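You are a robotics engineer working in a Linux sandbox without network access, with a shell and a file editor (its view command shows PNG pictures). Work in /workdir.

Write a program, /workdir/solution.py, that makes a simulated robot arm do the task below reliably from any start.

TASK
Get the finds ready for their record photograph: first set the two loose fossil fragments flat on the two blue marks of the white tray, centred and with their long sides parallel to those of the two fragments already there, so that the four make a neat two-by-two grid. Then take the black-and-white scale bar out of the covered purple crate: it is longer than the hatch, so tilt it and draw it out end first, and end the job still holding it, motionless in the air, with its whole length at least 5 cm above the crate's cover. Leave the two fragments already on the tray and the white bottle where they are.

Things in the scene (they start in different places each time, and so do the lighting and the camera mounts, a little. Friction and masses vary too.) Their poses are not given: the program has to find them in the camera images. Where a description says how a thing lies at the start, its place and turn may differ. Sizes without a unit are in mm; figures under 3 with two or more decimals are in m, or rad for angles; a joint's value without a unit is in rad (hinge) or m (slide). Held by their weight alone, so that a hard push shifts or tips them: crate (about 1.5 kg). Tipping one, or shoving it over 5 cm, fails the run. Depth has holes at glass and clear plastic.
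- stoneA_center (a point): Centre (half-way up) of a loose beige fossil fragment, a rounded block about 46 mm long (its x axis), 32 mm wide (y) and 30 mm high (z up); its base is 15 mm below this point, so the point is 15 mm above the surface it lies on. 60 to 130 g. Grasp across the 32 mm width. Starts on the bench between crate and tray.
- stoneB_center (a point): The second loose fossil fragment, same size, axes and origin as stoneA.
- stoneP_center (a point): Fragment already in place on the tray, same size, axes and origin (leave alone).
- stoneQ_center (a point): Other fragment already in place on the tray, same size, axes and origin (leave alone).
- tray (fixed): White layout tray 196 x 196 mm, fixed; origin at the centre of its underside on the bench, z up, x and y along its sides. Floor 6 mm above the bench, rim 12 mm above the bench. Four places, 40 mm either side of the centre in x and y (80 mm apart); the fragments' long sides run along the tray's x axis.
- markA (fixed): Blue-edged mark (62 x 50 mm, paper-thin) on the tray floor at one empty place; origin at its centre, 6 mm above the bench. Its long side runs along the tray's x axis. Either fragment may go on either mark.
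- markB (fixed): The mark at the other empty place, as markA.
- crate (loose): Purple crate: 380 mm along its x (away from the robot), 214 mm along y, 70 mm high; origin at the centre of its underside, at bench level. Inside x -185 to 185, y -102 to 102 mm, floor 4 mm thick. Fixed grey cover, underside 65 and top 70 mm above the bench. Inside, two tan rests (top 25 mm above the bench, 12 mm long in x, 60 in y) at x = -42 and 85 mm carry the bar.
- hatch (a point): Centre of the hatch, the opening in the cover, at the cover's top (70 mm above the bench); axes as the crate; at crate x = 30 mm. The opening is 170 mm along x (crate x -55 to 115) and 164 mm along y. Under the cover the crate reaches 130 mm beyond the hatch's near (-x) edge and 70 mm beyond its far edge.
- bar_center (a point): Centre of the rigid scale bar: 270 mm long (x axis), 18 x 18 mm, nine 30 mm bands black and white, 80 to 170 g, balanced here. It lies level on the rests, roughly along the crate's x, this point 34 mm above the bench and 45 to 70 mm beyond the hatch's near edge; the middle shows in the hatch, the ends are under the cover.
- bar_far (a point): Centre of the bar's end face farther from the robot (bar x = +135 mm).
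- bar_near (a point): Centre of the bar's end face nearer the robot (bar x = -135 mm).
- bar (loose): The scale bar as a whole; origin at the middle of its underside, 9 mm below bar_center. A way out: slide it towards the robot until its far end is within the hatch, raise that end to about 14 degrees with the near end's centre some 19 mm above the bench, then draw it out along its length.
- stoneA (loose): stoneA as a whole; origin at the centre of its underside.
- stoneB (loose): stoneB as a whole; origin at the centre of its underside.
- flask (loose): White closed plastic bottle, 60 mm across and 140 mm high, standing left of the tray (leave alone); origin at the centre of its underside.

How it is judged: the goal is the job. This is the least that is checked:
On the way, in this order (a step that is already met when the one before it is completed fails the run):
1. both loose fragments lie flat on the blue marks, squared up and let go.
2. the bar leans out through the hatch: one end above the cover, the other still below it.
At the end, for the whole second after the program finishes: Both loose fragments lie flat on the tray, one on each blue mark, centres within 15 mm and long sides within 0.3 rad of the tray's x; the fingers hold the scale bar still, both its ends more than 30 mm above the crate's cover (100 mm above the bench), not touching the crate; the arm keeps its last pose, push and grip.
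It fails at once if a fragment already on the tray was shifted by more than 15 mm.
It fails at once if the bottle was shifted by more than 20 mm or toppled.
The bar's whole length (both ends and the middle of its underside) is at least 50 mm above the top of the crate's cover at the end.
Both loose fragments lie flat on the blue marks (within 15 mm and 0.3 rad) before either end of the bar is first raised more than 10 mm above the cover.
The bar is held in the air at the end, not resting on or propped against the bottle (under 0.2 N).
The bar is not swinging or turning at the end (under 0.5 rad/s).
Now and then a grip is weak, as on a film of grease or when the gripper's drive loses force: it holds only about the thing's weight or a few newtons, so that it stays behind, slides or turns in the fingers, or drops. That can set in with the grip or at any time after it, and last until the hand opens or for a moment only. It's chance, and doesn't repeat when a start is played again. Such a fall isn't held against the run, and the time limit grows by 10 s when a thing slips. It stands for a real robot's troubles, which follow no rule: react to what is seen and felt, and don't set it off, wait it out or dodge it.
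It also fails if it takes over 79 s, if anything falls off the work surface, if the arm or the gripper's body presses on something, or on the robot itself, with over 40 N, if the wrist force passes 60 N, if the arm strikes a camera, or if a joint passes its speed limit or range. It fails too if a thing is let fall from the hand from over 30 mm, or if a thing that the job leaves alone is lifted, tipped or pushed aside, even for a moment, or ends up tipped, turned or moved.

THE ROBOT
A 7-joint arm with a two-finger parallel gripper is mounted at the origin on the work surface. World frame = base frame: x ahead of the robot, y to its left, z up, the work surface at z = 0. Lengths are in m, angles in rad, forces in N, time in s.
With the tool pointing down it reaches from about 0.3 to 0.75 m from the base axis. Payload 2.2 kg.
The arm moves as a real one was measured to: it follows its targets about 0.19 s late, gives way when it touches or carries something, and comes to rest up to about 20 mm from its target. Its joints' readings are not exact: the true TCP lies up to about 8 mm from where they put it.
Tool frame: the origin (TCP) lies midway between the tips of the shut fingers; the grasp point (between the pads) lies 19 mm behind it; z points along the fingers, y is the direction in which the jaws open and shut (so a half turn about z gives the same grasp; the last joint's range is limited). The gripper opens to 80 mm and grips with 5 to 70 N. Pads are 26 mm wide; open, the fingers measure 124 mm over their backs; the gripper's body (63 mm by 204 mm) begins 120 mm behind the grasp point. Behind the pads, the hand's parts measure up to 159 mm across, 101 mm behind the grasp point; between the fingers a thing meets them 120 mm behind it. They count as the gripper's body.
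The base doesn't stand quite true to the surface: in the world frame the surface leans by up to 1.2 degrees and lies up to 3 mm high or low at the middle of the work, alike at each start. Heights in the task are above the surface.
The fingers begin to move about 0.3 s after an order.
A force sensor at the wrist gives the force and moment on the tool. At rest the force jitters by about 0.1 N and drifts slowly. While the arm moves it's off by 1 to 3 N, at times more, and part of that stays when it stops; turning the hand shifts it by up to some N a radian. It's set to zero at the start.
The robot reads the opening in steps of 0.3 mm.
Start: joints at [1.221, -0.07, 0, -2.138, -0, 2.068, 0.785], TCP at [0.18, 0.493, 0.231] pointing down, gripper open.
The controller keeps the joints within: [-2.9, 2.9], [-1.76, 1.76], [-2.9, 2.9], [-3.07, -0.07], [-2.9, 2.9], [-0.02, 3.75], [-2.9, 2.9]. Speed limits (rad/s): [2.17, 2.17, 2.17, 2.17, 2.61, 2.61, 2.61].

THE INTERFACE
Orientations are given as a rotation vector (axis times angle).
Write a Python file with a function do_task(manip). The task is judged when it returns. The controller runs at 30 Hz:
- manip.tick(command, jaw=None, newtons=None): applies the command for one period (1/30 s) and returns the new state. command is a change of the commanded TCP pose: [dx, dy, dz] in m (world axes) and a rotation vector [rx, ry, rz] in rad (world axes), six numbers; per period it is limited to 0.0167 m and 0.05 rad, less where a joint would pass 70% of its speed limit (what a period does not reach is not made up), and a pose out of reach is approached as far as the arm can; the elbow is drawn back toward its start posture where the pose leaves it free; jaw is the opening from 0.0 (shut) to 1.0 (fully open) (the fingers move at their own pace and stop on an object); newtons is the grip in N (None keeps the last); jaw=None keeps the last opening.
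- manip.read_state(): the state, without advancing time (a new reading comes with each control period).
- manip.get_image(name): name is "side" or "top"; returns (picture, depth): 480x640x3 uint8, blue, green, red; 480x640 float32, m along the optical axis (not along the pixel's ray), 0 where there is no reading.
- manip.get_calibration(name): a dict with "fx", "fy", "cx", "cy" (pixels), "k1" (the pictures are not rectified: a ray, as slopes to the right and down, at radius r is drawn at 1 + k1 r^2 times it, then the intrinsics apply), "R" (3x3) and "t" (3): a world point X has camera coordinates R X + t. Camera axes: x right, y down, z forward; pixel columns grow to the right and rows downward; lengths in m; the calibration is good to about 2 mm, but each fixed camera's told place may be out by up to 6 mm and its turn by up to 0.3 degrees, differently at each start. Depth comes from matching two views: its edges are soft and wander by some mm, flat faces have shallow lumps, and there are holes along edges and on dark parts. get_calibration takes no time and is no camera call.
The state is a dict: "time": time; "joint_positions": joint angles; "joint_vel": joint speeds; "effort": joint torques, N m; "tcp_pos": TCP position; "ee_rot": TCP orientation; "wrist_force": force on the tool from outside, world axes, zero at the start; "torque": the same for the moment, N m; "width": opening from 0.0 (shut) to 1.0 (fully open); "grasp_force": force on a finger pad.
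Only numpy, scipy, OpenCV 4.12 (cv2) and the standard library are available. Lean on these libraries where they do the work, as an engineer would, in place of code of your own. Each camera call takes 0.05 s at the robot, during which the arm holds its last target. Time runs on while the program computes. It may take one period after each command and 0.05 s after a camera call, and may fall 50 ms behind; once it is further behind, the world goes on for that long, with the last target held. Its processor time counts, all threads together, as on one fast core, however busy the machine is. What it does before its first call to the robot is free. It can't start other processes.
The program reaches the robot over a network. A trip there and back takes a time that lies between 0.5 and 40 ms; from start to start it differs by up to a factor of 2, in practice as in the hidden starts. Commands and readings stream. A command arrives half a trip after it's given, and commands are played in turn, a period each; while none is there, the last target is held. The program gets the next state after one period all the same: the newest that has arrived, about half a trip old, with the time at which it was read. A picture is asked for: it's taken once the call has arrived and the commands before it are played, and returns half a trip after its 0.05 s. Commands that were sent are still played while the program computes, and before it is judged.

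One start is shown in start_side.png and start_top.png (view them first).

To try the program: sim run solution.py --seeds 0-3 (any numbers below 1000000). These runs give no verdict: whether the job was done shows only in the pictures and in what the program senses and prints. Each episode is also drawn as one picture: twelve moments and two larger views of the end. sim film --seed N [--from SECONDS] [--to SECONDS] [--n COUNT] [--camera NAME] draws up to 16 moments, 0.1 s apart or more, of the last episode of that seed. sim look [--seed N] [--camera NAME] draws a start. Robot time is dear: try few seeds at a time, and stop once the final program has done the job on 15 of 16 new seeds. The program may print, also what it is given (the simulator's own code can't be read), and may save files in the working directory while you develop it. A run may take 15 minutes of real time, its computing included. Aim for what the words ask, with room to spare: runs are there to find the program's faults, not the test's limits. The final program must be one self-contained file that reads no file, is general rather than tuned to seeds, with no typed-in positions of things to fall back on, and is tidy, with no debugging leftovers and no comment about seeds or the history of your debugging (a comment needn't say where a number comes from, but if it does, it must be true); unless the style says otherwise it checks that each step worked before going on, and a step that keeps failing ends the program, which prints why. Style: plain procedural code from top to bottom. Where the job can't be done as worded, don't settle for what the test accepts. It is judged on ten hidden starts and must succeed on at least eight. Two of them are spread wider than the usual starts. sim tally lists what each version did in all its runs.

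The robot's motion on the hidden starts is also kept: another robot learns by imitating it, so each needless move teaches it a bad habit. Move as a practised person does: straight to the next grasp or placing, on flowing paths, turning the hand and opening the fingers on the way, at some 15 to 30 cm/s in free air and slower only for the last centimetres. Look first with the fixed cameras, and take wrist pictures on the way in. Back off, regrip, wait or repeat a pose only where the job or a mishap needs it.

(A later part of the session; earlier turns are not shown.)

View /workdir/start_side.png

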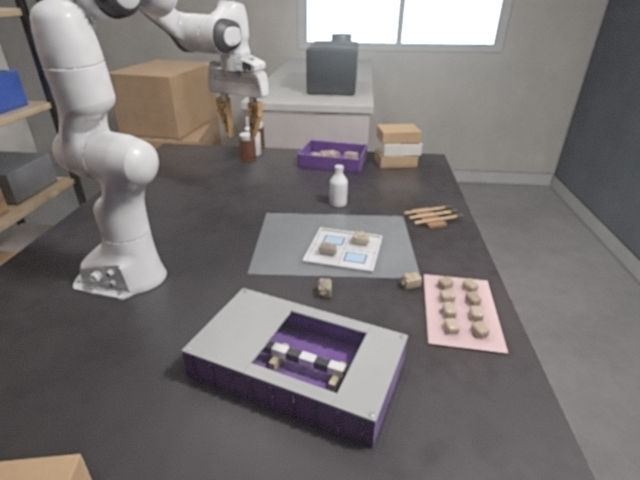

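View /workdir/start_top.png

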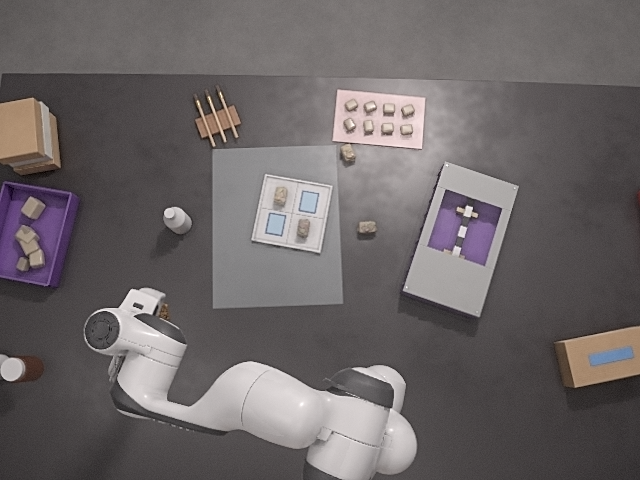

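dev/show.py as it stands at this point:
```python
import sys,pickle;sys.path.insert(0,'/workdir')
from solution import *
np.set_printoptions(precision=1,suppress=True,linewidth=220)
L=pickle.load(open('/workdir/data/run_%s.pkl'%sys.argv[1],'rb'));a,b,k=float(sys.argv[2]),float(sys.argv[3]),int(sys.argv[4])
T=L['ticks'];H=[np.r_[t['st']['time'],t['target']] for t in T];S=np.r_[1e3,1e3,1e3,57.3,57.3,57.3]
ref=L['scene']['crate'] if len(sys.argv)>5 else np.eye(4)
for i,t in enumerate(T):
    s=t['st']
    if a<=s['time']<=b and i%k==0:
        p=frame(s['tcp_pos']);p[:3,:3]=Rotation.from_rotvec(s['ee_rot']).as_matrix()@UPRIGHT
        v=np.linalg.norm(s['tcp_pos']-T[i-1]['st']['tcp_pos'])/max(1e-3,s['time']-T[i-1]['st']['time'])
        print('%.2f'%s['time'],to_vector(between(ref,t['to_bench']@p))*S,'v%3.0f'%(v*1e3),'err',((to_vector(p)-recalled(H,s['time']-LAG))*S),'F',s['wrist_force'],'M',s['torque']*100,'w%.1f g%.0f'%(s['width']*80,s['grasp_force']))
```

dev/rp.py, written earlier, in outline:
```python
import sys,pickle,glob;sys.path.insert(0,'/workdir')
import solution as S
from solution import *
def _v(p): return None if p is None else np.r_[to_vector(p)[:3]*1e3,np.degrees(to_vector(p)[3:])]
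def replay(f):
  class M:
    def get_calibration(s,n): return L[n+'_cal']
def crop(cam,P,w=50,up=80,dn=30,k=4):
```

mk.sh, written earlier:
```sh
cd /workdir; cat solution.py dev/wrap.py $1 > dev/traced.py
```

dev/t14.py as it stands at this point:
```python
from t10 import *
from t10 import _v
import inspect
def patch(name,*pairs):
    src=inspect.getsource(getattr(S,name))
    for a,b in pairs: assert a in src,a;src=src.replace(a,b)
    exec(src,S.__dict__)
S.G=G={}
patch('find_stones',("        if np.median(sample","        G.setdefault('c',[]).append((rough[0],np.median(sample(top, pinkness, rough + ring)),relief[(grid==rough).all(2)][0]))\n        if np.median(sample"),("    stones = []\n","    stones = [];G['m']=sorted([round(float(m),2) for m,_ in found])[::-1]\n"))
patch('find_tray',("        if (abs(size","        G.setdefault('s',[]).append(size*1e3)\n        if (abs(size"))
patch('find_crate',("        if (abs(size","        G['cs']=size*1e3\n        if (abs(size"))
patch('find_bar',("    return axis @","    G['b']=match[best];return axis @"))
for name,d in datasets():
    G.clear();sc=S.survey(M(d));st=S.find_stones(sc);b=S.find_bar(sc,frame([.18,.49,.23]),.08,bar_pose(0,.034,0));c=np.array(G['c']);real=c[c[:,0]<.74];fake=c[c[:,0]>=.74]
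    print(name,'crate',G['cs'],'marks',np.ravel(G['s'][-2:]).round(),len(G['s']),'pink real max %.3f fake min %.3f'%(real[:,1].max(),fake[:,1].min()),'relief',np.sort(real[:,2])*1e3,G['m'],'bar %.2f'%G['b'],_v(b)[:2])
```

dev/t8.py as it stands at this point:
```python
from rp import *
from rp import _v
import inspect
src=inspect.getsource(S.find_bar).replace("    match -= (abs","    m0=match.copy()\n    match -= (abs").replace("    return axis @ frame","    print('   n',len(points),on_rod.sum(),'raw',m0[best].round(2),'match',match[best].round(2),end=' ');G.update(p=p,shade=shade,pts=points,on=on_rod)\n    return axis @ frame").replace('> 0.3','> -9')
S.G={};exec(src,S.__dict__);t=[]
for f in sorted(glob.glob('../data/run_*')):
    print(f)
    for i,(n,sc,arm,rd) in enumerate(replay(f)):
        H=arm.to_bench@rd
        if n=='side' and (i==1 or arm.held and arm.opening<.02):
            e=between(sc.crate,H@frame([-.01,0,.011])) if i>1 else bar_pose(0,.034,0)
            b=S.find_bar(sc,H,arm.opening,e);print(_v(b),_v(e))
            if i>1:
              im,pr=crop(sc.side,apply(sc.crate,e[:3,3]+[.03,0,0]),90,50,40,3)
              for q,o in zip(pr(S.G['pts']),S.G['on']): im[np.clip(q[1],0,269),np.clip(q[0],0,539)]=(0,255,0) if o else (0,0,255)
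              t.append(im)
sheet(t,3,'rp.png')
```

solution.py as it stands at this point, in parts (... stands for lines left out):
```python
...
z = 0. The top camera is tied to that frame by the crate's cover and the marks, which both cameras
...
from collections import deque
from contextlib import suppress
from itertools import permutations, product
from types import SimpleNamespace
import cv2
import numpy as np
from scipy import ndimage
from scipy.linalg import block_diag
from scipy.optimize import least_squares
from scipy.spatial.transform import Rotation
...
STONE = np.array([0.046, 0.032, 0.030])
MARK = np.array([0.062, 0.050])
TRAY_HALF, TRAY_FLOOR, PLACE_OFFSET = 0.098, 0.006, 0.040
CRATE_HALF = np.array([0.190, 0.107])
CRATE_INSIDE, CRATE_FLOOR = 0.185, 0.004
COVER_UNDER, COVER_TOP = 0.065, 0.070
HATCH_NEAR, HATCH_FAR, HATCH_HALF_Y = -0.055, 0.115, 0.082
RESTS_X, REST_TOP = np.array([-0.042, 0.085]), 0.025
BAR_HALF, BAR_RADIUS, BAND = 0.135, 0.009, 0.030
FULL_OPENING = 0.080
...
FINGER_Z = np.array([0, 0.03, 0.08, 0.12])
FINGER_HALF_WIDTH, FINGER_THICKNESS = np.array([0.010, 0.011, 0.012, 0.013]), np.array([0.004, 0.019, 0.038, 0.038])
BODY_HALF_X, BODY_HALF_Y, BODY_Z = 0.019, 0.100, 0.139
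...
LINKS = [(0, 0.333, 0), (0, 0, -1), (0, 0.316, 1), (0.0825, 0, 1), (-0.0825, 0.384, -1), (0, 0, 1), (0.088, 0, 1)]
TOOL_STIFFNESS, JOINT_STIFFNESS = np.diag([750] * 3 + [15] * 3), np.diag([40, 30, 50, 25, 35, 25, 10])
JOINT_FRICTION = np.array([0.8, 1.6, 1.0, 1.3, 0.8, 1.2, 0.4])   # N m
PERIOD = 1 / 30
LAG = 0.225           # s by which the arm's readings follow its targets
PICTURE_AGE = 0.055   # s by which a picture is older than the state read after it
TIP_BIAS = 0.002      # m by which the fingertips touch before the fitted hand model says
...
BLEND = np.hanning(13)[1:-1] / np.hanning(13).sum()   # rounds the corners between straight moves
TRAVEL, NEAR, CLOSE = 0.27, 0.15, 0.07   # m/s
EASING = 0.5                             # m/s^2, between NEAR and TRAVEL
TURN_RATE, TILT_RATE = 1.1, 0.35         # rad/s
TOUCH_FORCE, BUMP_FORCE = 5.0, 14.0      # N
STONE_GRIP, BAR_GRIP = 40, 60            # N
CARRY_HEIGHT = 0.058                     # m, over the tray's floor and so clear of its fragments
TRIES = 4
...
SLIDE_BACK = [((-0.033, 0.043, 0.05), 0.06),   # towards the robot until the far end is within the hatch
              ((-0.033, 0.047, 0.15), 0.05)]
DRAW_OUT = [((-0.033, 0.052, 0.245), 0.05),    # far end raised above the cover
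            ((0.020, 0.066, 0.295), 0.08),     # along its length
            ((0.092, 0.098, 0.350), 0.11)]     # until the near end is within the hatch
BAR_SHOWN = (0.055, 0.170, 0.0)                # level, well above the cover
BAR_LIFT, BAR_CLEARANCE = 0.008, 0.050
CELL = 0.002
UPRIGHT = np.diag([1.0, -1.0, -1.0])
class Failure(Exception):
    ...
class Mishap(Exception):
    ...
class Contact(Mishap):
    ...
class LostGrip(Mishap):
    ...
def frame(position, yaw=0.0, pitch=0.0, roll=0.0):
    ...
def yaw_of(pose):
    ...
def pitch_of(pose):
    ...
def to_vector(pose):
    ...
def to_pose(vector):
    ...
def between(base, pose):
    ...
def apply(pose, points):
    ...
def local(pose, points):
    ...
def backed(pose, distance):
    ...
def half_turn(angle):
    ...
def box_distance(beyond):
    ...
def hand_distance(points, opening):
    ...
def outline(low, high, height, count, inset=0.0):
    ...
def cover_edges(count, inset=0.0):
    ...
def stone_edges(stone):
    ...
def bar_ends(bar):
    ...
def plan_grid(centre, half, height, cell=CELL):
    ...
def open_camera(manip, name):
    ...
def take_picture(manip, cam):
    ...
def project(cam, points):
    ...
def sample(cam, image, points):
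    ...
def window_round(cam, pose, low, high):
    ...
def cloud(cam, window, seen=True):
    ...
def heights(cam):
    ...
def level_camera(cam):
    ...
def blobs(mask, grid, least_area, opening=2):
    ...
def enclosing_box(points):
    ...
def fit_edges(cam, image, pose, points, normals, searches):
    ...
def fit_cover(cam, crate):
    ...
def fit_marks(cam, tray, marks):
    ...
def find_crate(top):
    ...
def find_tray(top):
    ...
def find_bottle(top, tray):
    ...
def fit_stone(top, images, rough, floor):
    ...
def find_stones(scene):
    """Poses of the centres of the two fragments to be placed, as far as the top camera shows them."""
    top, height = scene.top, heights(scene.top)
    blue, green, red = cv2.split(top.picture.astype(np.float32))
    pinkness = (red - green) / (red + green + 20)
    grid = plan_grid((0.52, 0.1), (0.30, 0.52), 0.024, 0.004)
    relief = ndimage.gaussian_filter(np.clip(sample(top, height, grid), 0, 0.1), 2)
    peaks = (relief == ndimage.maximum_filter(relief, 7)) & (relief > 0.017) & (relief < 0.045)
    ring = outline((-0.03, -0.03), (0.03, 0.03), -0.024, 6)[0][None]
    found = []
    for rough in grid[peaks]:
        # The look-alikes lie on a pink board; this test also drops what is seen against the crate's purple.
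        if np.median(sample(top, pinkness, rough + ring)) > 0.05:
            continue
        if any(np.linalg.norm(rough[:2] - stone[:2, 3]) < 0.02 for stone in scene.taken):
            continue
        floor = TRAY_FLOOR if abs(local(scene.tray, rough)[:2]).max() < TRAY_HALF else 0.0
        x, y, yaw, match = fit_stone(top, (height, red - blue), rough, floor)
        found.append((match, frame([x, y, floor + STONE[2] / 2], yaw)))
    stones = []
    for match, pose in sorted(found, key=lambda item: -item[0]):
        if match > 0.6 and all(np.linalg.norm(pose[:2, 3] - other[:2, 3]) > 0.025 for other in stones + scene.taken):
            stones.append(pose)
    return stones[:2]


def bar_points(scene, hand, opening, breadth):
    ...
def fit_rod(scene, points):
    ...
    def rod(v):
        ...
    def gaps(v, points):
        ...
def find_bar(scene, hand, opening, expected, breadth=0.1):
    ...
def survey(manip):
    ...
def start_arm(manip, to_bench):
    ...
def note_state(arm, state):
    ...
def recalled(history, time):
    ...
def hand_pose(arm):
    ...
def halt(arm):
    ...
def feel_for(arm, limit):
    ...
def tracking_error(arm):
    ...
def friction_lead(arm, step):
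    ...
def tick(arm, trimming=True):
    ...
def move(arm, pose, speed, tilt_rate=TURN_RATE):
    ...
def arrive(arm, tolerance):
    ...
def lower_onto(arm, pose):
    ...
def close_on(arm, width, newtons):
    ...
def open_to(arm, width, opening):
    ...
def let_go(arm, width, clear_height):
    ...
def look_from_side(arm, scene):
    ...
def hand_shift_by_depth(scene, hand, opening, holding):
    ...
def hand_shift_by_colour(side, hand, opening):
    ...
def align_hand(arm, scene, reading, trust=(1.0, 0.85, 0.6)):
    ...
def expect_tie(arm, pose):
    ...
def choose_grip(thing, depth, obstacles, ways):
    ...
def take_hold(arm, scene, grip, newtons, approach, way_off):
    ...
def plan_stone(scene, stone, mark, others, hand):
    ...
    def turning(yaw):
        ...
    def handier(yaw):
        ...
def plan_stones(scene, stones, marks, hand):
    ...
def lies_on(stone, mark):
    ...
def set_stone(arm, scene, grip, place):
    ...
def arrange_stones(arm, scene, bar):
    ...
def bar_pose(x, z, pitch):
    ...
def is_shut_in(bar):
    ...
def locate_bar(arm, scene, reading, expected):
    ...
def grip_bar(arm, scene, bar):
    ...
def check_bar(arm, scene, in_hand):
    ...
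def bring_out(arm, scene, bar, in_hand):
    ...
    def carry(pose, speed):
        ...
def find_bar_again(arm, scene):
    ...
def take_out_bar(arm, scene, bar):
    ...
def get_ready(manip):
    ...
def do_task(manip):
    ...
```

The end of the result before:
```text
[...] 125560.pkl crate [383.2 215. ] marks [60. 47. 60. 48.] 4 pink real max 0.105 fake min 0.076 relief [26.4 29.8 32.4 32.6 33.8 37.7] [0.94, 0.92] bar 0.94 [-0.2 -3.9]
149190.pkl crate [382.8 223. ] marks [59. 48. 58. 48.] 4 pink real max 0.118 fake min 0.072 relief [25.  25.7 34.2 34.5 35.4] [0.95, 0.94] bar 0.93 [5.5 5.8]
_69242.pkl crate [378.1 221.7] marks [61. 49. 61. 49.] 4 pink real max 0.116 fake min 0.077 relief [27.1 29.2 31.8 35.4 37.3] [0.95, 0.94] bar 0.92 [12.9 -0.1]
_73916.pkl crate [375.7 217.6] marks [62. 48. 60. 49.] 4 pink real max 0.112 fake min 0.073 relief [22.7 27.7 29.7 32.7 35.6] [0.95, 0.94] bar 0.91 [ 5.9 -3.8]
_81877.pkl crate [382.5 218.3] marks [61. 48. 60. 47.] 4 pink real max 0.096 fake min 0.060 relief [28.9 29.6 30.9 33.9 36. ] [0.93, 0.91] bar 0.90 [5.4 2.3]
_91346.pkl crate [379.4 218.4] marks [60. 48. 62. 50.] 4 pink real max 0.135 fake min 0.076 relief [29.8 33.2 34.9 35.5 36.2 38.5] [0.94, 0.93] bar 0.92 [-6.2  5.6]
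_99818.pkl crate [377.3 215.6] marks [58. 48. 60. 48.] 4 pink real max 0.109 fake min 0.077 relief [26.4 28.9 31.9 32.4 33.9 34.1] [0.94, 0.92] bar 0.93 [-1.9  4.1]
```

```bash
cd /workdir; sed -i 's|    pinkness = (red - green) / (red + green + 20)|    pinkness = red - green|; s|rough + ring)) > 0.05:|rough + ring)) > 14:|' solution.py; cd dev; sed -i "s/'pink real max %.3f fake min %.3f'%(real\[:,1\].max(),fake\[:,1\].min())/np.sort(real[:,1]),fake[:,1].min()/; s/'crate',G\['cs'\],'marks',np.ravel(G\['s'\]\[-2:\]).round(),len(G\['s'\]),//" t14.py; python3 t14.py | sed 's/relief.*\] \[0/ [0/'
cd ..; cat > dev/fault_bar.py <<'E'
# dev only: skips the fragments, and drops or loosens the bar at chosen places, one per try
_PLAN=eval(open('/workdir/dev/plan.txt').read())
def arrange_stones(arm,scene,bar):
    expect_tie(arm,scene.crate);move(arm,scene.crate@frame([0,0,.16]),TRAVEL)
def _fault(s,jaw,newtons):
    a,sc=_G['arm'],_G['scene'];h=_v(between(sc.crate,hand_pose(a)));f=_G.get('f')
    if f:
        if jaw and jaw>.1 or s.t>f[1]: _G['f']=None
        elif f[0]=='drop': return .36,newtons
        else: return jaw,5
    elif _PLAN and a.held and eval(_PLAN[0][1],dict(x=h[0],z=h[2],p=h[4])):
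        k=_PLAN.pop(0);print('INJECT',k,h);_G['f']=(k[0],s.t+{'drop':.3,'weak':9}[k[0]])
    return jaw,newtons
TRIES=6
E
echo "[('weak','x<-10'),('drop','p>12'),('drop','x>40'),('weak','z>115'),('drop','z>150')]" > dev/plan.txt
sh dev/mk.sh dev/fault_bar.py; sim run dev/traced.py --seeds 21-22 | grep -v -e align_hand | sed 's/array//g'
```

```text
122428.pkl [ 3.   3.   3.7  5.  19.8 22.1] 28.244140625  [0.93, 0.93] bar 0.93 [-2.2 -0.6]
_74543.pkl [ 3.4  3.7  8.1  9.  20.1 22.4] 30.46875  [0.94, 0.92] bar 0.93 [ 2.8 -4.3]
_91346.pkl [ 3.   6.9  7.   7.1 28.  29.1] 29.880859375  [0.94, 0.93] bar 0.92 [-6.3  5.2]
_97860.pkl [ 3.2  6.4  8.8  9.  21.5 24.4] 29.0361328125  [0.93, 0.92] bar 0.90 [8.8 5. ]
_79248.pkl [ 5.9  6.   6.7  6.9 18.7] 30.0  [0.94, 0.93] bar 0.92 [-8.1 -1.4]
122043.pkl [ 4.   5.8  9.   9.  19.4] 31.2333984375  [0.94, 0.94] bar 0.92 [3.5 3.3]
_75331.pkl [ 3.1  4.9  9.   9.  27.8] 28.2080078125  [0.94, 0.93] bar 0.73 [ 5.2 -2. ]
127762.pkl [ 2.   5.   6.2  6.6 19.7 23.8] 27.2421875  [0.95, 0.94] bar 0.93 [-7.6 -1.6]
_71690.pkl [ 5.2  5.8  8.9  9.  31.3] 27.76708984375  [0.94, 0.93] bar 0.69 [-1.8  4.6]
109815.pkl [ 3.   6.8  7.5  8.1 29.1 35. ] 31.09375  [0.94, 0.93] bar 0.94 [10.9 -0.7]
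_74189.pkl [ 3.2  3.5  9.   9.  20.5 21.4 23.2] 19.998046875  [0.94, 0.92] bar 0.92 [13.7  2. ]
114804.pkl [ 4.3  7.3 11.7 12.  22.3] 31.3662109375  [0.94, 0.92] bar 0.65 [8.1 5.2]
101018.pkl [ 3.9  4.1 10.  10.  15.3 20.8] 29.48876953125  [0.94, 0.93] bar 0.93 [ 3.6 -3.6]
106688.pkl [ 2.9  4.1  7.   7.  17.7 18.2] 28.8017578125  [0.95, 0.94] bar 0.81 [-8.3  5.8]
111445.pkl [ 3.   3.3  6.8  7.  22.3] 29.94580078125  [0.95, 0.94] bar 0.85 [-4.5 -0.2]
118430.pkl [ 3.4  6.1  7.6  8.  20.1 22.5] 31.41552734375  [0.92, 0.92] bar 0.93 [-1.  -1.9]
125560.pkl [ 4.   7.   8.7  9.  22.  24.8] 21.56884765625  [0.94, 0.92] bar 0.94 [-0.2 -3.9]
149190.pkl [ 5.4  6.3  6.3  6.9 19. ] 30.77001953125  [0.95, 0.94] bar 0.93 [5.5 5.8]
_69242.pkl [ 4.3  4.9  4.9  5.  20.9] 13.478515625  [0.95, 0.94, 0.49] bar 0.92 [12.9 -0.1]
_73916.pkl [ 2.6  3.   7.   7.2 22.4] 28.21240234375  [0.95, 0.94] bar 0.91 [ 5.9 -3.8]
_81877.pkl [ 4.   7.   8.6  8.9 18. ] 27.01611328125  [0.93, 0.91] bar 0.90 [5.4 2.3]
_91346.pkl [ 3.1  6.9  7.   7.1 28.  29.1] 29.8955078125  [0.94, 0.93] bar 0.92 [-6.2  5.6]
_99818.pkl [ 5.8  6.6  8.   8.  22.6 25.2] 30.8828125  [0.94, 0.92] bar 0.93 [-1.9  4.1]
seed 21: ran (44.72 s, 0.17 s of it while the program computed)
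  peaks (forces smoothed over 0.04 s; joint_speed as a share of its limit): {'wrist_N': 16.57, 'joint_speed': 0.37}
  printed:
    [ 0.00] survey (127ms) (([ 518.2, -255.4,    0. ,    7.4,    0. ,    0. ]), ([418.7, 191.6,   6. ,   6. ,   0. ,   0. ]))
    [ 0.00] start_arm (2ms) None
    [ 0.00] find_bar (11ms) (([ 5.5,  5.8, 33.8, -1.9, -0.4,  0. ]), 'exp', ([ 0.,  0., 34.,  0.,  0.,  0.]))
    [ 5.01] lower_onto (48ms) (([-0.1,  0.5,  2. , -0. ,  0.1,  0.1]), ([-0. , -0.2,  0.4]))
    [ 5.78] close_on (40ms) (15.5, 59.9)
    INJECT ('weak', 'x<-10') [-11.   -1.6  29.5  -1.5   1.9   0. ]
    Scale bar: the grip went weak; looking again.
    [ 7.97] lower_onto (61ms) (([ 1.7, -0.5,  5. ,  0.5, -0. ,  0. ]), ([0. , 0.8, 2.2]))
    [ 9.34] find_bar (12ms) (([-30.4,  -0. ,  33.8,   0.3,  -0.1,  -0. ]), 'exp', ([-21.4,   0. ,  32.4,  -0. ,   5.5,  -0. ]))
    [11.12] lower_onto (64ms) (([-1.5,  0.3, -2.6, -0. , -0.2,  0. ]), ([ 0.4, -0.3,  0.1]))
    [11.89] close_on (42ms) (14.0, 60.0)
    On lifting, the grip went weak; gripping again.
    [12.09] lower_onto (2ms) (([ 0.8, -0.1, -1.2,  0.1, -0. , -0.1]), ([ 0.1, -0.3,  0. ]))
    [12.56] lower_onto (2ms) (([ 1.2, -0.1,  0.3,  0.1, -0.1,  0. ]), ([0.4, 0.1, 0.1]))
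    [13.32] close_on (46ms) (14.0, 60.0)
    [13.99] find_bar (11ms) (([-30.1,  -1.3,  37.7,  -0.1,   3.2,   0. ]), 'exp', ([-30.1,  -2.4,  38.6,  -0.5,   2.8,  -0. ]))
    INJECT ('drop', 'p>12') [-17.7   2.3  41.5  -0.3  12.2   0.2]
    Scale bar: the grip went weak; looking again.
    [15.59] lower_onto (31ms) (([13.6, -0.7, 23.2, -0.2,  1.3, -0.8]), ([-5.2,  2. , 14.4]))
    [16.82] find_bar (8ms) (([-4.3, -0.2, 47.6, -0. , 14.1, -0. ]), 'exp', ([24.7,  0. , 56.5,  0. , 16.3, -0. ]))
    [18.28] lower_onto (49ms) (([ 0.1, -0.4,  1.4,  0. , -0.2,  0.1]), ([ 0. , -0. , -0.1]))
    [19.05] close_on (46ms) (14.0, 60.0)
    INJECT ('drop', 'x>40') [42.4  2.6 61.3  0.2 14.   0.1]
    Scale bar: the grip went weak; looking again.
    [21.12] lower_onto (26ms) (([12.2, -2.9, 27.4, -0.5,  1.1, -0.9]), ([-4.2,  2.9, 15.8]))
    [22.38] find_bar (12ms) (([12. ,  9.6, 50.2,  4.3, 15.3,  0. ]), 'exp', ([97.3, -0.3, 78.7, -0. , 13.4, -0. ]))
    [24.17] lower_onto (41ms) (([-0.9,  0.6,  2. ,  0. , -0.3,  0.1]), ([0. , 0.5, 0.5]))
    Scale bar: the fingers shut to 1 mm instead of 18 mm; looking again.
    [26.53] find_bar (12ms) (([-33.1,  25.2,  32.8,   5.4,   0.5,   0. ]), 'exp', ([13.6,  9.7, 44.4,  4.3, 15.3,  0. ]))
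    [28.50] lower_onto (71ms) (([-2.4, -1.6, -2.5,  0.1, -0.2, -0.1]), ([-0.2, -0.4, -0.4]))
    [29.20] close_on (39ms) (14.0, 60.0)
    [30.17] find_bar (10ms) (([-30.9,   6.2,  42.3,   0.7,   2.7,   0. ]), 'exp', ([-30.7,   4.9,  42.8,   1.5,   3.2,   0.2]))
    INJECT ('weak', 'z>115') [110.7   0.7 117.4   0.1  16.6   0.1]
    Scale bar: the grip went weak; looking again.
    [34.23] lower_onto (87ms) (([ 1.2, -0.5,  1.3, -0.1,  0.1, -0.1]), ([ 0.4, -0.6, -2.2]))
    [35.36] find_bar (12ms) (([-41.1,   2.1,  34.9,   0.4,   2.1,   0. ]), 'exp', ([ 93.3,   0. , 145.3,   0. ,   9.7,  -0. ]))
    [37.38] lower_onto (58ms) (([-1.1,  0.9, -1.1,  0.2,  0.1,  0.1]), ([-0. , -0.3, -0.2]))
    [38.14] close_on (44ms) (14.0, 60.0)
    [38.91] find_bar (12ms) (([-35.4,  -3.4,  36.5,  -0.3,   2.5,   0. ]), 'exp', ([-35.6,  -4.4,  37.4,  -0.7,   2.4,  -0.5]))
    INJECT ('drop', 'z>150') [112.4   0.3 150.   -0.1  12.5  -0. ]
    Scale bar: the grip went weak; looking again.
    [43.21] find_bar (16ms) (([57.9,  4.4, 78.5, -0.9, -0.2,  0. ]), 'exp', ([ 79.7,  -0. , 161.1,   0. ,   0.6,  -0. ]))
    Stopped: the scale bar is still not out after 6 tries.
    log 149190
seed 22: ran (41.33 s, 0.12 s of it while the program computed)
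  peaks (forces smoothed over 0.04 s; joint_speed as a share of its limit): {'wrist_N': 17.28, 'joint_speed': 0.7}
  printed:
    [ 0.00] survey (108ms) (([ 432. , -286.1,    0. ,    9.6,    0. ,    0. ]), ([509.9, 415.6,   6. , -15.6,  -0. ,   0. ]))
    [ 0.00] start_arm (4ms) None
    [ 0.00] find_bar (16ms) (([ 1.6,  6.2, 34. ,  2.3, -0.8, -0. ]), 'exp', ([ 0.,  0., 34.,  0.,  0.,  0.]))
    [ 5.00] lower_onto (47ms) (([-0.9,  0.9,  1.2,  0.1, -0.1, -0.1]), ([0.5, 0.3, 0.1]))
    [ 5.77] close_on (48ms) (15.5, 59.9)
    INJECT ('weak', 'x<-10') [-10.6  -1.   30.1   0.2   1.7  -0.2]
    Scale bar: the grip went weak; looking again.
    [ 7.67] lower_onto (47ms) (([-0.7,  2.8,  0.8,  0.5, -0.5,  0.7]), ([-0.3,  0.9, -1.8]))
    [ 9.00] find_bar (12ms) (([-31.4,   1.7,  35. ,  -0.2,  -1.3,   0. ]), 'exp', ([-21.2,   0. ,  32.4,   0. ,   5. ,  -0. ]))
    [10.55] lower_onto (44ms) (([-1.3, -0.7,  0.6, -0.3, -0.1, -0.1]), ([-0.4,  0.1, -0.3]))
    [11.32] close_on (38ms) (15.5, 60.0)
    [11.98] find_bar (16ms) (([-30.1,   0.8,  40.6,  -0.1,   1.6,  -0. ]), 'exp', ([-29.9,  -1.2,  39.7,  -0.3,   2.7,   0.3]))
    INJECT ('drop', 'p>12') [-16.1   2.1  40.8  -0.2  12.2   0.1]
    Scale bar: the grip went weak; looking again.
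    [13.58] lower_onto (28ms) (([14.4, -1.5, 23.3, -0.1,  1.2, -0.9]), ([-5.4,  3. , 15.5]))
    [14.78] find_bar (16ms) (([-6.1, -0.3, 47.4,  0.1, 14.6,  0. ]), 'exp', ([25.9,  0. , 55.7,  0. , 16.4, -0. ]))
    [16.27] lower_onto (47ms) (([ 1.4, -0.5,  1.4,  0. , -0.2,  0.3]), ([-0.1, -0.5, -0.1]))
    [17.04] close_on (50ms) (15.5, 60.0)
    INJECT ('drop', 'x>40') [42.7  1.1 61.   0.3 14.5  0. ]
    Scale bar: the grip went weak; looking again.
    [19.18] lower_onto (29ms) (([12.4, -2.2, 27.5, -0.8,  1.1, -1. ]), ([-3.5,  2.5, 14. ]))
    [20.24] find_bar (12ms) (([42.2, -1.1, 33.3, -0.7, -1. ,  0. ]), 'exp', ([97.5, -0.2, 79. ,  0.1, 13.8, -0. ]))
    [21.82] lower_onto (40ms) (([-1.4,  0.5,  1.5, -0.4, -0.1, -0.2]), ([ 0.5, -0.5, -0.1]))
    [22.59] close_on (40ms) (15.5, 60.0)
    [24.39] find_bar (16ms) (None, 'exp', ([-28. ,  -0.3,  43.4,  -0.1,   3.3,   0.1]))
    INJECT ('weak', 'z>115') [109.9   1.7 119.    0.2  16.5   0.3]
    Scale bar: the grip went weak; looking again.
    [28.19] lower_onto (74ms) (([12.2, -0.8, 32.9, -0.2,  0.9, -0.7]), ([-0.3, -0.1, -0.5]))
    [29.12] find_bar (16ms) (([47.3, -0.2, 69.1, -0.5, 24.2,  0. ]), 'exp', ([ 90.2,   0. , 144.3,   0. ,   9.6,  -0. ]))
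    [30.88] lower_onto (46ms) (([-1.3,  1. ,  0.5,  0.1, -0.5, -0.1]), ([-0.5,  0.1, -0.2]))
    [31.65] close_on (43ms) (15.5, 60.0)
    INJECT ('drop', 'z>150') [ 88.   -0.2 151.6  -0.5  16.   -0. ]
    Scale bar: the grip went weak; looking again.
    [34.88] find_bar (16ms) (([64.7, 13.7, 68.5,  5.1, 24. ,  0. ]), 'exp', ([ 59.8,  -0.1, 159.5,  -0.1,   2.4,  -0. ]))
    [36.57] lower_onto (48ms) (([-1.1,  1. ,  0.5,  0.1, -0.7, -0.1]), ([-0.1, -0.3,  0.9]))
    [37.33] close_on (45ms) (15.5, 60.0)
    [39.83] find_bar (16ms) (([ 61.2,   1.5, 168.8,   0.5,   1. ,  -0. ]), 'exp', ([ 59. ,  -1.6, 168.8,  -0.3,   0.2,  -0.1]))
    Done: both fragments are on their marks and the bar is held above the crate.
    log 90937
seed 21 drawn, picture: /workdir/pics/film_35_21.png
seed 22 drawn, picture: /workdir/pics/film_35_22.png
2 run
```

```bash
cd /workdir/dev; python3 show.py 90937 26.5 29.2 3 c | cut -c1-170; sed -i "s/for f in sorted(glob.glob('..\/data\/run_\*')):/for f in ['..\/data\/run_90937.pkl','..\/data\/run_149190.pkl']:/; s/if n=='side' and (i==1 or arm.held and arm.opening<.02):/if n=='side' and (arm.held or H[2,3]>.118):/; s/90,50,40,3/110,70,50,2/; s/0,269/0,239/; s/0,539/0,439/; s/sheet(t,3/sheet(t,4/; s/print(_v(b),_v(e))/print(round(arm.state['time'],1),_v(b),_v(e))/;s/e\[:3,3\]+\[.03,0,0\]/[.05,0,.06]/;s/^              t.append/              cv2.putText(im,'%.1f'%arm.state['time'],(5,20),0,.6,(0,255,255));t.append/" t8.py; python3 t8.py; sim film --seed 22 --from 26.6 --to 29.6 --n 12
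```

View /workdir/pics/rp.png

```text
26.52 [121.9  -0.1  88.7   0.1  19.6  -0.1] v101 err [-2.3  0.4  0.4  0.5  0.  -0.1] F [-0.1  0.1 -2.1] M [-7.4 78.9 -0.9] w15.5 g60
26.62 [128.6   0.7  95.8  -0.1  19.    0.1] v 98 err [-0.5  1.5 -1.6  0.3 -0.   0.1] F [ 0.5 -0.2 -3.1] M [-5.  74.2  0.8] w15.5 g60
26.73 [132.9   1.2 105.9  -0.2  17.8   0.2] v119 err [ 2.8  2.6 -5.1  0.2  0.1  0.2] F [ 1.8  0.6 -2.5] M [-3.8 67.3  0.7] w15.5 g60
26.82 [134.9   0.8 119.   -0.3  16.5   0.3] v137 err [ 5.1  2.5 -6.1  0.2  0.4  0.3] F [ 1.3 -0.9 -1. ] M [-3.1 55.2 -0.1] w15.5 g60
26.93 [133.2  -0.1 131.5  -0.3  15.    0.1] v120 err [ 5.4  1.7 -3.5  0.1  0.4  0.1] F [-0.3  0.4 -0.4] M [-5.1 53.1  0.7] w17.5 g5
27.02 [127.7  -0.7 140.1  -0.4  13.2   0. ] v 96 err [ 4.1  0.9  0.3 -0.   0.4 -0. ] F [-0.8  0.7 -0.2] M [-2.1 46.8  0.4] w17.5 g5
27.12 [120.4  -0.5 144.7  -0.6  11.2  -0.1] v 82 err [ 2.   0.7  2.  -0.1  0.4 -0.1] F [-0.5 -0.2 -1. ] M [-0.9 45.7  0.3] w17.5 g5
27.23 [115.   -0.1 146.5  -0.7   9.6  -0. ] v 38 err [ 1.7  1.   1.2 -0.3  0.7 -0.1] F [-0.3 -0.  -1.5] M [ 8.2 57.3  1.5] w17.5 g5
27.32 [114.4  -0.5 145.2  -0.8   9.6  -0.2] v 30 err [ 3.   0.8  0.2 -0.4  1.4 -0.2] F [ 1.   0.5 -0.5] M [ 5.7 35.4  1. ] w17.5 g5
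27.43 [113.2  -1.5 140.4  -1.1   9.9  -0.4] v 58 err [-0.  -0.7  0.9 -0.6  0.9 -0.4] F [ 0.  -0.   0.8] M [ 1.3 36.8 -0.4] w17.5 g5
27.52 [111.8  -1.4 134.   -1.2   9.8  -0.4] v 69 err [-3.1 -1.2  1.9 -0.8  0.2 -0.4] F [ 0.7 -0.3  0.3] M [ 1.3 41.7  0.4] w17.5 g5
27.62 [111.6  -1.4 127.1  -1.3   9.7  -0.4] v 67 err [-3.4 -1.2  2.1 -0.8  0.1 -0.4] F [2.1 0.8 1.5] M [ 22.8 -47.9   2.3] w17.5 g5
27.73 [115.3  -1.9 122.   -1.2  10.2  -0.5] v 63 err [ 0.4 -1.1  4.  -0.8  0.5 -0.5] F [3.4 0.4 1.1] M [ 21.8 -46.4  -1.6] w17.5 g5
27.82 [118.8  -1.7 116.7  -1.   10.5  -0.6] v 65 err [ 3.7 -0.2  5.6 -0.6  0.9 -0.6] F [3.6 0.7 2. ] M [ 30.  -86.2   0.1] w17.5 g5
27.93 [121.3  -1.2 110.8  -0.8  10.6  -0.6] v 66 err [ 6.1  0.8  6.7 -0.4  1.  -0.7] F [5.1 0.8 3. ] M [ 30.1 -92.1   0.1] w17.5 g5
28.02 [121.6  -0.8 103.7  -0.6  10.5  -0.6] v 72 err [ 6.4  1.2  6.6 -0.2  0.8 -0.6] F [2.6 0.8 0.9] M [ 26.5 -57.1   2. ] w17.5 g5
28.12 [121.6  -1.  101.3  -0.7  10.4  -0.6] v  8 err [ 5.   0.9  5.2 -0.1  0.6 -0.4] F [-0.   0.8  0.3] M [ 6.8 39.4  0.2] w17.5 g5
28.23 [121.7  -2.  103.2  -0.7  10.6  -0.7] v 24 err [ 1.1 -0.6 -9.4  0.2 -0.  -0. ] F [-0.8  0.1  0.2] M [ 5.9 57.  -2.4] w17.5 g5
28.32 [121.8  -3.1 105.   -0.8  10.7  -0.8] v 16 err [ 1.6 -1.6 -5.9  0.1  0.1 -0.2] F [-0.3 -0.5 -0.5] M [ 0.8 37.  -2. ] w15.5 g60
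28.43 [121.4  -3.  104.6  -0.8  10.6  -0.8] v  9 err [ 1.1 -1.5 -2.2  0.   0.1 -0.2] F [-0.6 -0.1 -1.7] M [ 5.4 42.  -0.5] w15.5 g60
28.52 [121.2  -2.9 104.4  -0.8  10.6  -0.8] v  0 err [-0.3 -1.3  1.9 -0.1  0.1 -0.1] F [-0.2 -0.1 -1. ] M [ 3.  43.4 -1. ] w15.5 g60
28.62 [121.2  -2.9 104.4  -0.8  10.6  -0.8] v  0 err [-0.3 -1.3  1.9 -0.1  0.1 -0.1] F [-0.2 -0.1  0.3] M [ 2.1 40.9 -0.1] w20.9 g0
28.73 [121.2  -2.9 104.4  -0.8  10.6  -0.8] v  0 err [-0.3 -1.3  1.9 -0.1  0.1 -0.1] F [-0.2 -0.2 -0.1] M [ 3.2 43.8 -0.5] w29.5 g0
28.82 [121.2  -2.8 104.4  -0.8  10.6  -0.8] v  1 err [-0.2 -1.3  1.9 -0.1  0.1 -0.1] F [-0.2 -0.1 -0.1] M [ 4.3 42.9 -0.7] w31.8 g0
28.93 [120.5  -1.8 104.5  -0.8  10.4  -0.6] v 25 err [-1.1 -0.4  1.8 -0.1 -0.1  0.1] F [ 0.3 -0.4 -0.2] M [ 3.2 41.7  0.2] w32.1 g0
29.02 [119.3  -0.3 107.4  -0.7  10.1  -0.2] v 47 err [-2.   0.9  1.6 -0.1 -0.4  0.4] F [-0.2  0.1 -0.3] M [ 2.2 41.1 -0.5] w32.1 g0
29.12 [118.4  -0.2 115.3  -0.6  10.   -0.2] v 96 err [-1.1  1.  -0.4  0.1 -0.5  0.5] F [-0.8  0.4 -0.2] M [ 2.3 41.2  1.4] w32.1 g0
../data/run_90937.pkl
   n 1817 953 raw 0.97 match 0.94 0.2 [25.8  6.1 33.9  1.9 -0.9  0. ] [ 0.  0. 34.  0.  0.  0.]
   n 1739 875 raw 0.97 match 0.93 9.1 [-6.9  1.9 34.9 -0.7 -1.2 -0. ] [-15.2   1.5 131.4  -0.4   5.5   0.1]
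   n 1452 645 raw 0.85 match 0.84 12.1 [-6.1  0.8 40.8 -0.3  1.5  0. ] [-2.3 -1.  39.1 -0.7  2.7  0.3]
   n 1859 939 raw 0.95 match 0.93 14.9 [18.3 -0.4 47.3 -0.4 14.6  0. ] [ 30.3  -5.  129.8  -0.2  18.1  -0.9]
   n 1822 961 raw 0.97 match 0.94 20.3 [ 6.9 -0.7 34.4 -1.1 -1.   0. ] [110.3  -2.6 128.7  -1.3  15.1  -1. ]
   n 904 546 raw 0.95 match 0.78 24.5 [-62.3   2.   41.3  -0.2   2.5   0. ] [-3.4 -0.2 42.  -0.5  3.2  0.1]
   n 2367 1391 raw 0.93 match 0.91 29.2 [64.4 -0.2 69.1 -0.6 24.1  0. ] [106.4  -0.5 128.9  -0.6  10.1  -0.2]
   n 2347 1380 raw 0.93 match 0.91 30.1 [64.5 -0.1 68.7 -0.6 24.1  0. ] [ 27.7  -5.6 134.   -1.2  22.8   0.1]
   n 2270 1338 raw 0.94 match 0.92 35.0 [64.7 13.7 68.5  5.1 24.   0. ] [ 67.2  -2.9 149.5  -0.8   2.4  -0.4]
   n 2384 1394 raw 0.91 match 0.89 35.8 [65.  13.8 68.9  5.3 24.3  0. ] [ 31.8   2.7 137.3   3.3  20.5   0.7]
   n 2426 1245 raw 0.96 match 0.93 39.9 [ 61.2   1.5 168.8   0.5   1.   -0. ] [ 48.1  -1.6 171.5  -0.3  -0.3  -0.1]
../data/run_149190.pkl
   n 852 741 raw 0.95 match 0.93 0.2 [ 4.8  6.4 33.8 -1.8 -0.4  0. ] [ 0.  0. 34.  0.  0.  0.]
   n 780 669 raw 0.94 match 0.93 9.4 [-30.7   0.6  33.9   0.3  -0.2   0. ] [-41.2   2.8 133.3  -0.    6.1  -0. ]
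   n 612 509 raw 0.93 match 0.89 14.1 [-30.4  -0.6  37.7  -0.    3.2   0. ] [-28.7  -1.8  39.   -0.4   2.6  -0. ]
   n 915 801 raw 0.95 match 0.92 16.9 [-3.9  0.1 47.6 -0.1 14.2 -0. ] [  5.3  -1.9 130.7   0.1  18.   -0.8]
   n 951 872 raw 0.96 match 0.93 22.5 [12.1  9.7 50.2  4.3 15.3 -0. ] [ 86.3  -0.8 130.2  -0.3  14.7  -0.7]
   n 665 560 raw 0.94 match 0.92 26.6 [-32.8  25.4  32.9   5.4   0.2   0. ] [-15.5   5.1 132.9   4.6  15.8  -0. ]
   n 592 500 raw 0.92 match 0.9 30.3 [-30.8   6.5  42.1   0.9   2.9   0. ] [-27.9   5.2  42.1   1.6   3.1   0.2]
   n 757 673 raw 0.96 match 0.94 35.5 [-41.1   2.3  34.9   0.4   2.1   0. ] [ 76.3   0.3 133.7   0.2   9.9  -0.1]
   n 593 501 raw 0.92 match 0.89 39.0 [-34.4  -3.3  36.6  -0.3   2.5   0. ] [-21.3  -4.4  40.1  -0.7   2.9  -0.5]
   n 1264 1180 raw 0.96 match 0.94 43.3 [57.9  4.4 78.5 -0.9 -0.2  0. ] [ 69.8  -1.5 146.8  -0.3   1.   -0.1]
picture: /workdir/dev/pics/part_0_22.png
```

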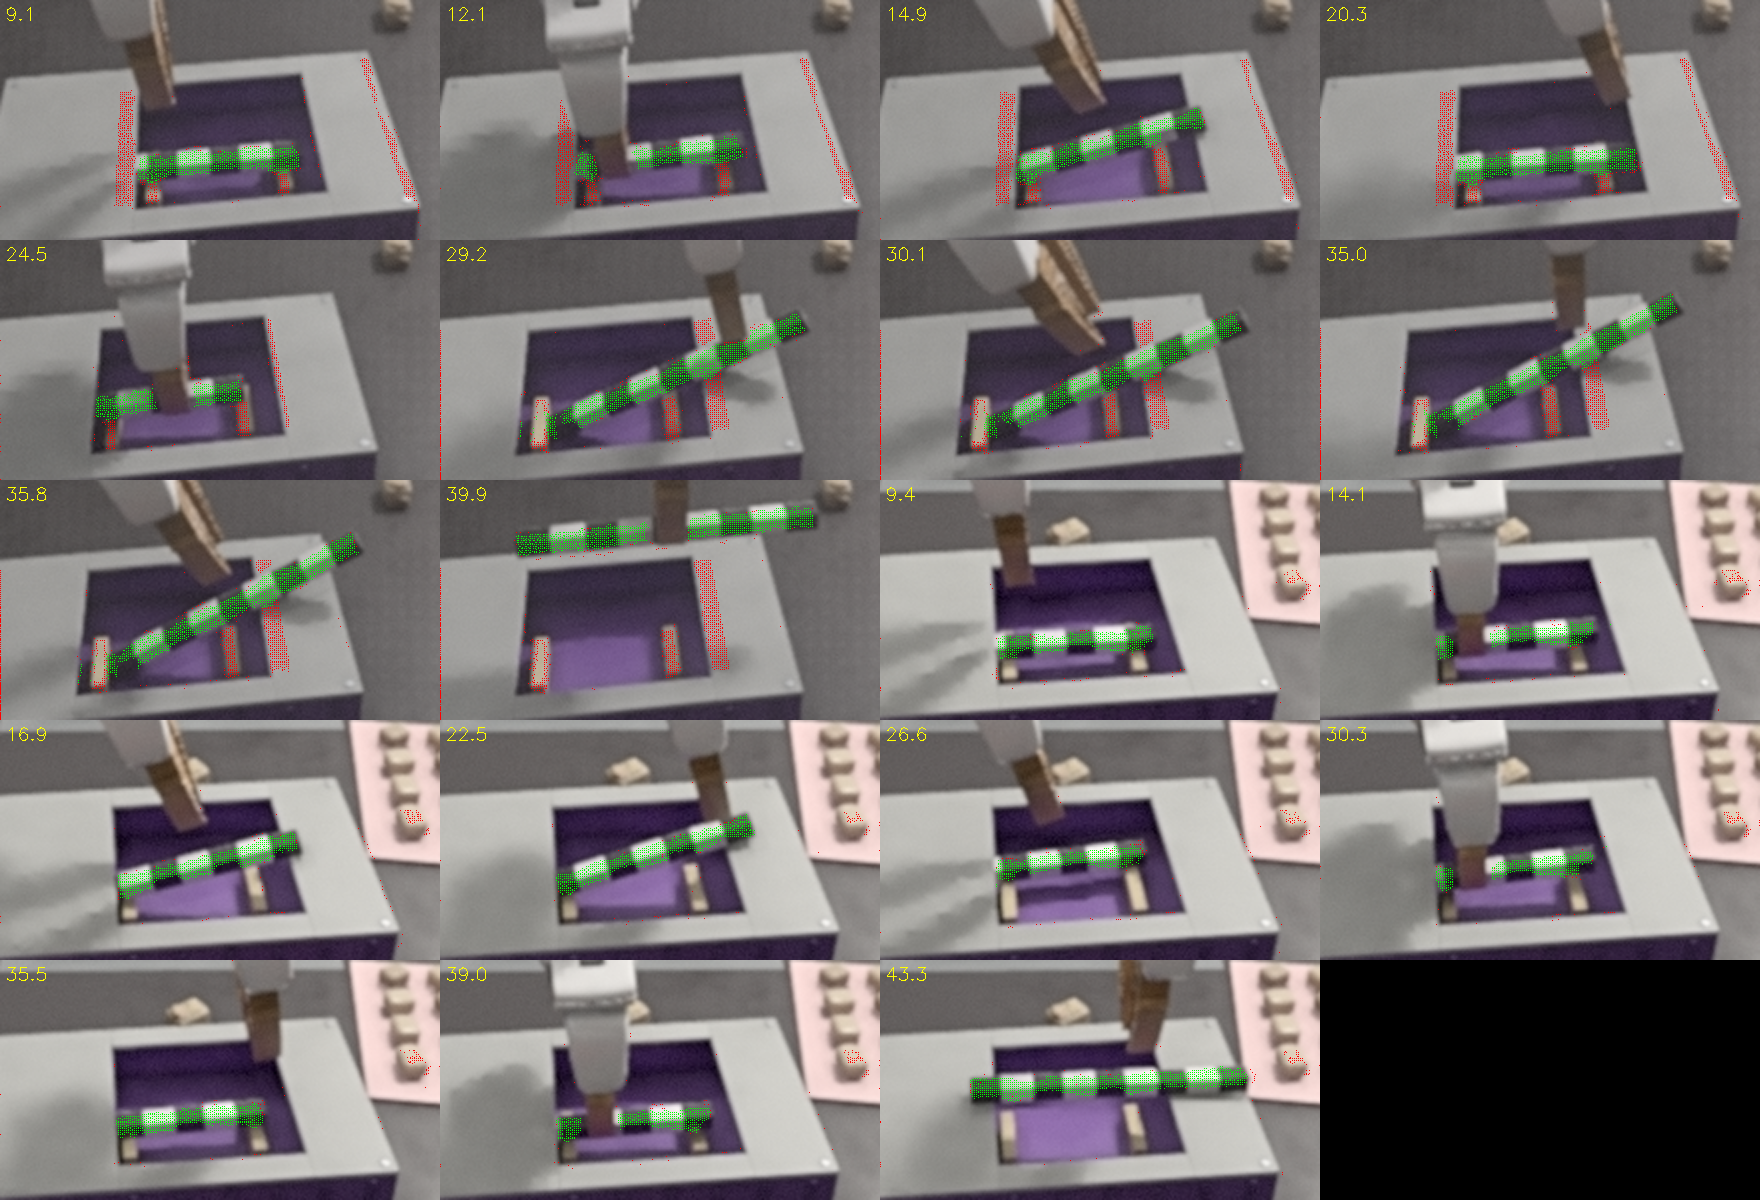

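```bash
cd /workdir/dev; rm -rf pics; python3 show.py 90937 22.4 24.7 3 c | cut -c1-170; cat > t15.py <<'E'
from rp import *
for f in sorted(glob.glob('../data/run_*')):
    L=pickle.load(open(f,'rb'));T=L['ticks']
    if not T: continue
    g=np.array([t['st']['grasp_force'] for t in T])>50;F=np.array([t['st']['wrist_force'] for t in T]);a=(np.flatnonzero(g[1:]&~g[:-1])+1)[-1]
    Fm=np.array([F[i-2:i+1].mean(0) for i in range(a,len(F))])-F[a-12:a-9].mean(0)
    h=np.hypot(Fm[:,0],Fm[:,1]);print(f,'horiz max %.1f at %d'%(h.max(),h.argmax()),'x range',Fm[:,0].min().round(1),Fm[:,0].max().round(1),'z range',Fm[8:,2].min().round(1),Fm[8:,2].max().round(1), 'all-run max', np.linalg.norm(ndimage.uniform_filter1d(F,3,axis=0),axis=1).max().round(1))
E
python3 t15.py
```

```text
22.43 [76.5 -1.8 21.6 -1.5 -0.1 -0.2] v  3 err [-0.6 -0.2 -1.4 -0.4 -0.1 -0.2] F [-0.4  0.  -0.3] M [-5.   6.8  0.6] w22.6 g0
22.52 [76.6 -1.9 21.7 -1.5 -0.1 -0.2] v  1 err [-0.5 -0.3 -1.3 -0.4 -0.1 -0.2] F [-0.5  0.2  0.1] M [ 7.5 12.  -0.7] w15.5 g60
22.62 [76.6 -1.9 21.7 -1.5 -0.1 -0.2] v  0 err [-0.5 -0.3 -1.3 -0.4 -0.1 -0.2] F [-0.3  0.3 -0.3] M [9.1 3.5 1.2] w15.5 g60
22.73 [76.6 -2.  21.7 -1.5 -0.1 -0.2] v  0 err [-0.5 -0.3 -1.3 -0.4 -0.1 -0.2] F [-0.2  0.2 -0.1] M [7.9 4.9 0.7] w15.5 g60
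22.82 [76.6 -2.  21.7 -1.5 -0.1 -0.2] v  1 err [-0.5 -0.3 -1.3 -0.4 -0.1 -0.2] F [-0.4  0.3 -0.2] M [12.1 10.7 -0.9] w15.5 g60
22.93 [76.6 -1.9 22.  -1.5 -0.2 -0.1] v  7 err [-0.6 -0.3 -1.3 -0.4 -0.2 -0.1] F [-0.4  0.3 -1.4] M [ 9.8 -6.5  0.3] w15.5 g60
23.02 [76.6 -2.  23.1 -1.5 -0.3  0. ] v 14 err [-0.6 -0.4 -1.8 -0.4 -0.3  0. ] F [ 0.1  0.1 -1.6] M [ 7.6 -5.9 -0.3] w15.5 g60
23.12 [77.3 -2.7 24.9 -1.3 -0.2 -0. ] v 23 err [ 0.5 -0.9 -2.9 -0.2 -0.2 -0. ] F [-0.   0.5 -2. ] M [ 7.4 -7.3  1.9] w15.5 g60
23.23 [77.4 -3.5 27.1 -1.1  0.3  0.1] v 23 err [ 2.5 -1.4 -3.   0.   0.2  0.1] F [ 0.3 -0.1 -1.2] M [  8.4 -13.7   1. ] w15.5 g60
23.32 [73.8 -4.6 28.4 -1.   0.8  0.1] v 52 err [ 3.7 -2.4 -2.6  0.1  0.5  0.1] F [ 0.6  0.4 -1.3] M [ 6.6 -9.8  1.1] w15.5 g60
23.43 [67.  -5.  28.9 -1.   1.   0.1] v 73 err [ 3.  -3.1 -2.1  0.1  0.5  0.1] F [-0.1 -0.1 -1.1] M [ 3.7 -1.6  0.4] w15.5 g60
23.52 [59.6 -4.5 29.3 -1.   1.   0.1] v 74 err [ 1.5 -2.9 -1.7  0.   0.3  0.1] F [-0.4 -0.4 -1.5] M [ 5.5 -0.7  0.3] w15.5 g60
23.62 [52.9 -3.1 29.9 -0.9  1.1  0. ] v 67 err [ 0.5 -1.8 -1.1 -0.   0.2  0. ] F [-1.3  0.2 -1.3] M [6.6 1.8 2.2] w15.5 g60
23.73 [46.9 -1.4 30.6 -0.9  1.2  0. ] v 61 err [ 0.3 -0.3 -0.5 -0.   0.1  0. ] F [ 0.1 -0.4 -2. ] M [ 8.   0.4 -0.2] w15.5 g60
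23.82 [43.3 -0.8 31.7 -0.8  1.7 -0.1] v 26 err [ 2.6  0.6  0.6 -0.   0.3 -0.1] F [ 2.4  0.7 -0.7] M [ 21.7 -80.4  -2. ] w15.5 g60
23.93 [41.1 -0.5 33.4 -0.7  2.2 -0.3] v 30 err [ 6.3  1.3  2.3  0.   0.6 -0.3] F [ 3.6  0.4 -0.5] M [ 25.3 -93.   -0.3] w15.5 g60
24.02 [37.  -0.3 34.4 -0.6  2.5 -0.4] v 50 err [ 8.2  1.7  3.3  0.1  0.7 -0.4] F [ 3.3 -0.2  0. ] M [ 27.  -96.2   1.5] w15.5 g60
24.12 [30.4 -0.3 34.3 -0.5  2.6 -0.3] v 73 err [ 7.6  1.6  3.2  0.1  0.5 -0.3] F [ 2.9  0.5 -0.5] M [ 25.8 -87.6   0.3] w15.5 g60
24.23 [22.2 -0.5 33.5 -0.5  2.5 -0.2] v 86 err [ 5.5  0.8  2.3  0.1  0.3 -0.2] F [ 3.4  0.6 -0.6] M [ 23.  -77.8  -0.2] w15.5 g60
24.32 [13.8 -0.7 32.4 -0.5  2.6 -0.1] v 82 err [ 3.1  0.   1.2  0.   0.1 -0.1] F [ 3.3  0.7 -1.2] M [ 18.1 -63.9   0.6] w15.5 g60
24.52 [ 4.1  0.2 31.6 -0.6  4.1  0.2] v 38 err [ 1.2  0.4 -0.5 -0.1  0.3  0.2] F [ 2.7  1.3 -1.4] M [ 21.6 -70.7   0.8] w15.5 g60
24.62 [ 1.9  0.3 32.7 -0.5  5.   0.2] v 25 err [-0.7  0.1 -0.9 -0.1 -0.5  0.2] F [ 1.8  0.5 -1. ] M [ 15.2 -50.6   0.6] w15.5 g60
../data/run_101018.pkl horiz max 1.7 at 82 x range -0.9 1.4 z range -2.8 2.7 all-run max 4.0
../data/run_106688.pkl horiz max 2.1 at 102 x range -1.1 1.8 z range -1.9 2.1 all-run max 5.4
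../data/run_111445.pkl horiz max 1.7 at 23 x range -0.9 1.7 z range -1.9 0.7 all-run max 3.4
../data/run_118430.pkl horiz max 1.6 at 100 x range -1.2 1.6 z range -2.3 0.3 all-run max 3.4
../data/run_125560.pkl horiz max 1.7 at 81 x range -1.7 0.8 z range -2.5 0.3 all-run max 3.2
../data/run_149190.pkl horiz max 1.6 at 68 x range -1.1 1.1 z range -2.1 0.7 all-run max 16.6
../data/run_69242.pkl horiz max 1.5 at 105 x range -0.8 1.1 z range -3.1 0.9 all-run max 3.2
../data/run_73916.pkl horiz max 2.0 at 111 x range -0.9 2.0 z range -2.8 3.2 all-run max 4.3
../data/run_81877.pkl horiz max 1.5 at 108 x range -0.9 1.5 z range -2.6 2.7 all-run max 5.4
../data/run_90937.pkl horiz max 1.1 at 40 x range -1.1 0.6 z range -2.9 0.4 all-run max 17.1
../data/run_91346.pkl horiz max 1.6 at 54 x range -1.5 0.7 z range -2.5 3.9 all-run max 6.1
../data/run_99818.pkl horiz max 1.5 at 107 x range -1.1 1.4 z range -2.4 -0.3 all-run max 3.0
```

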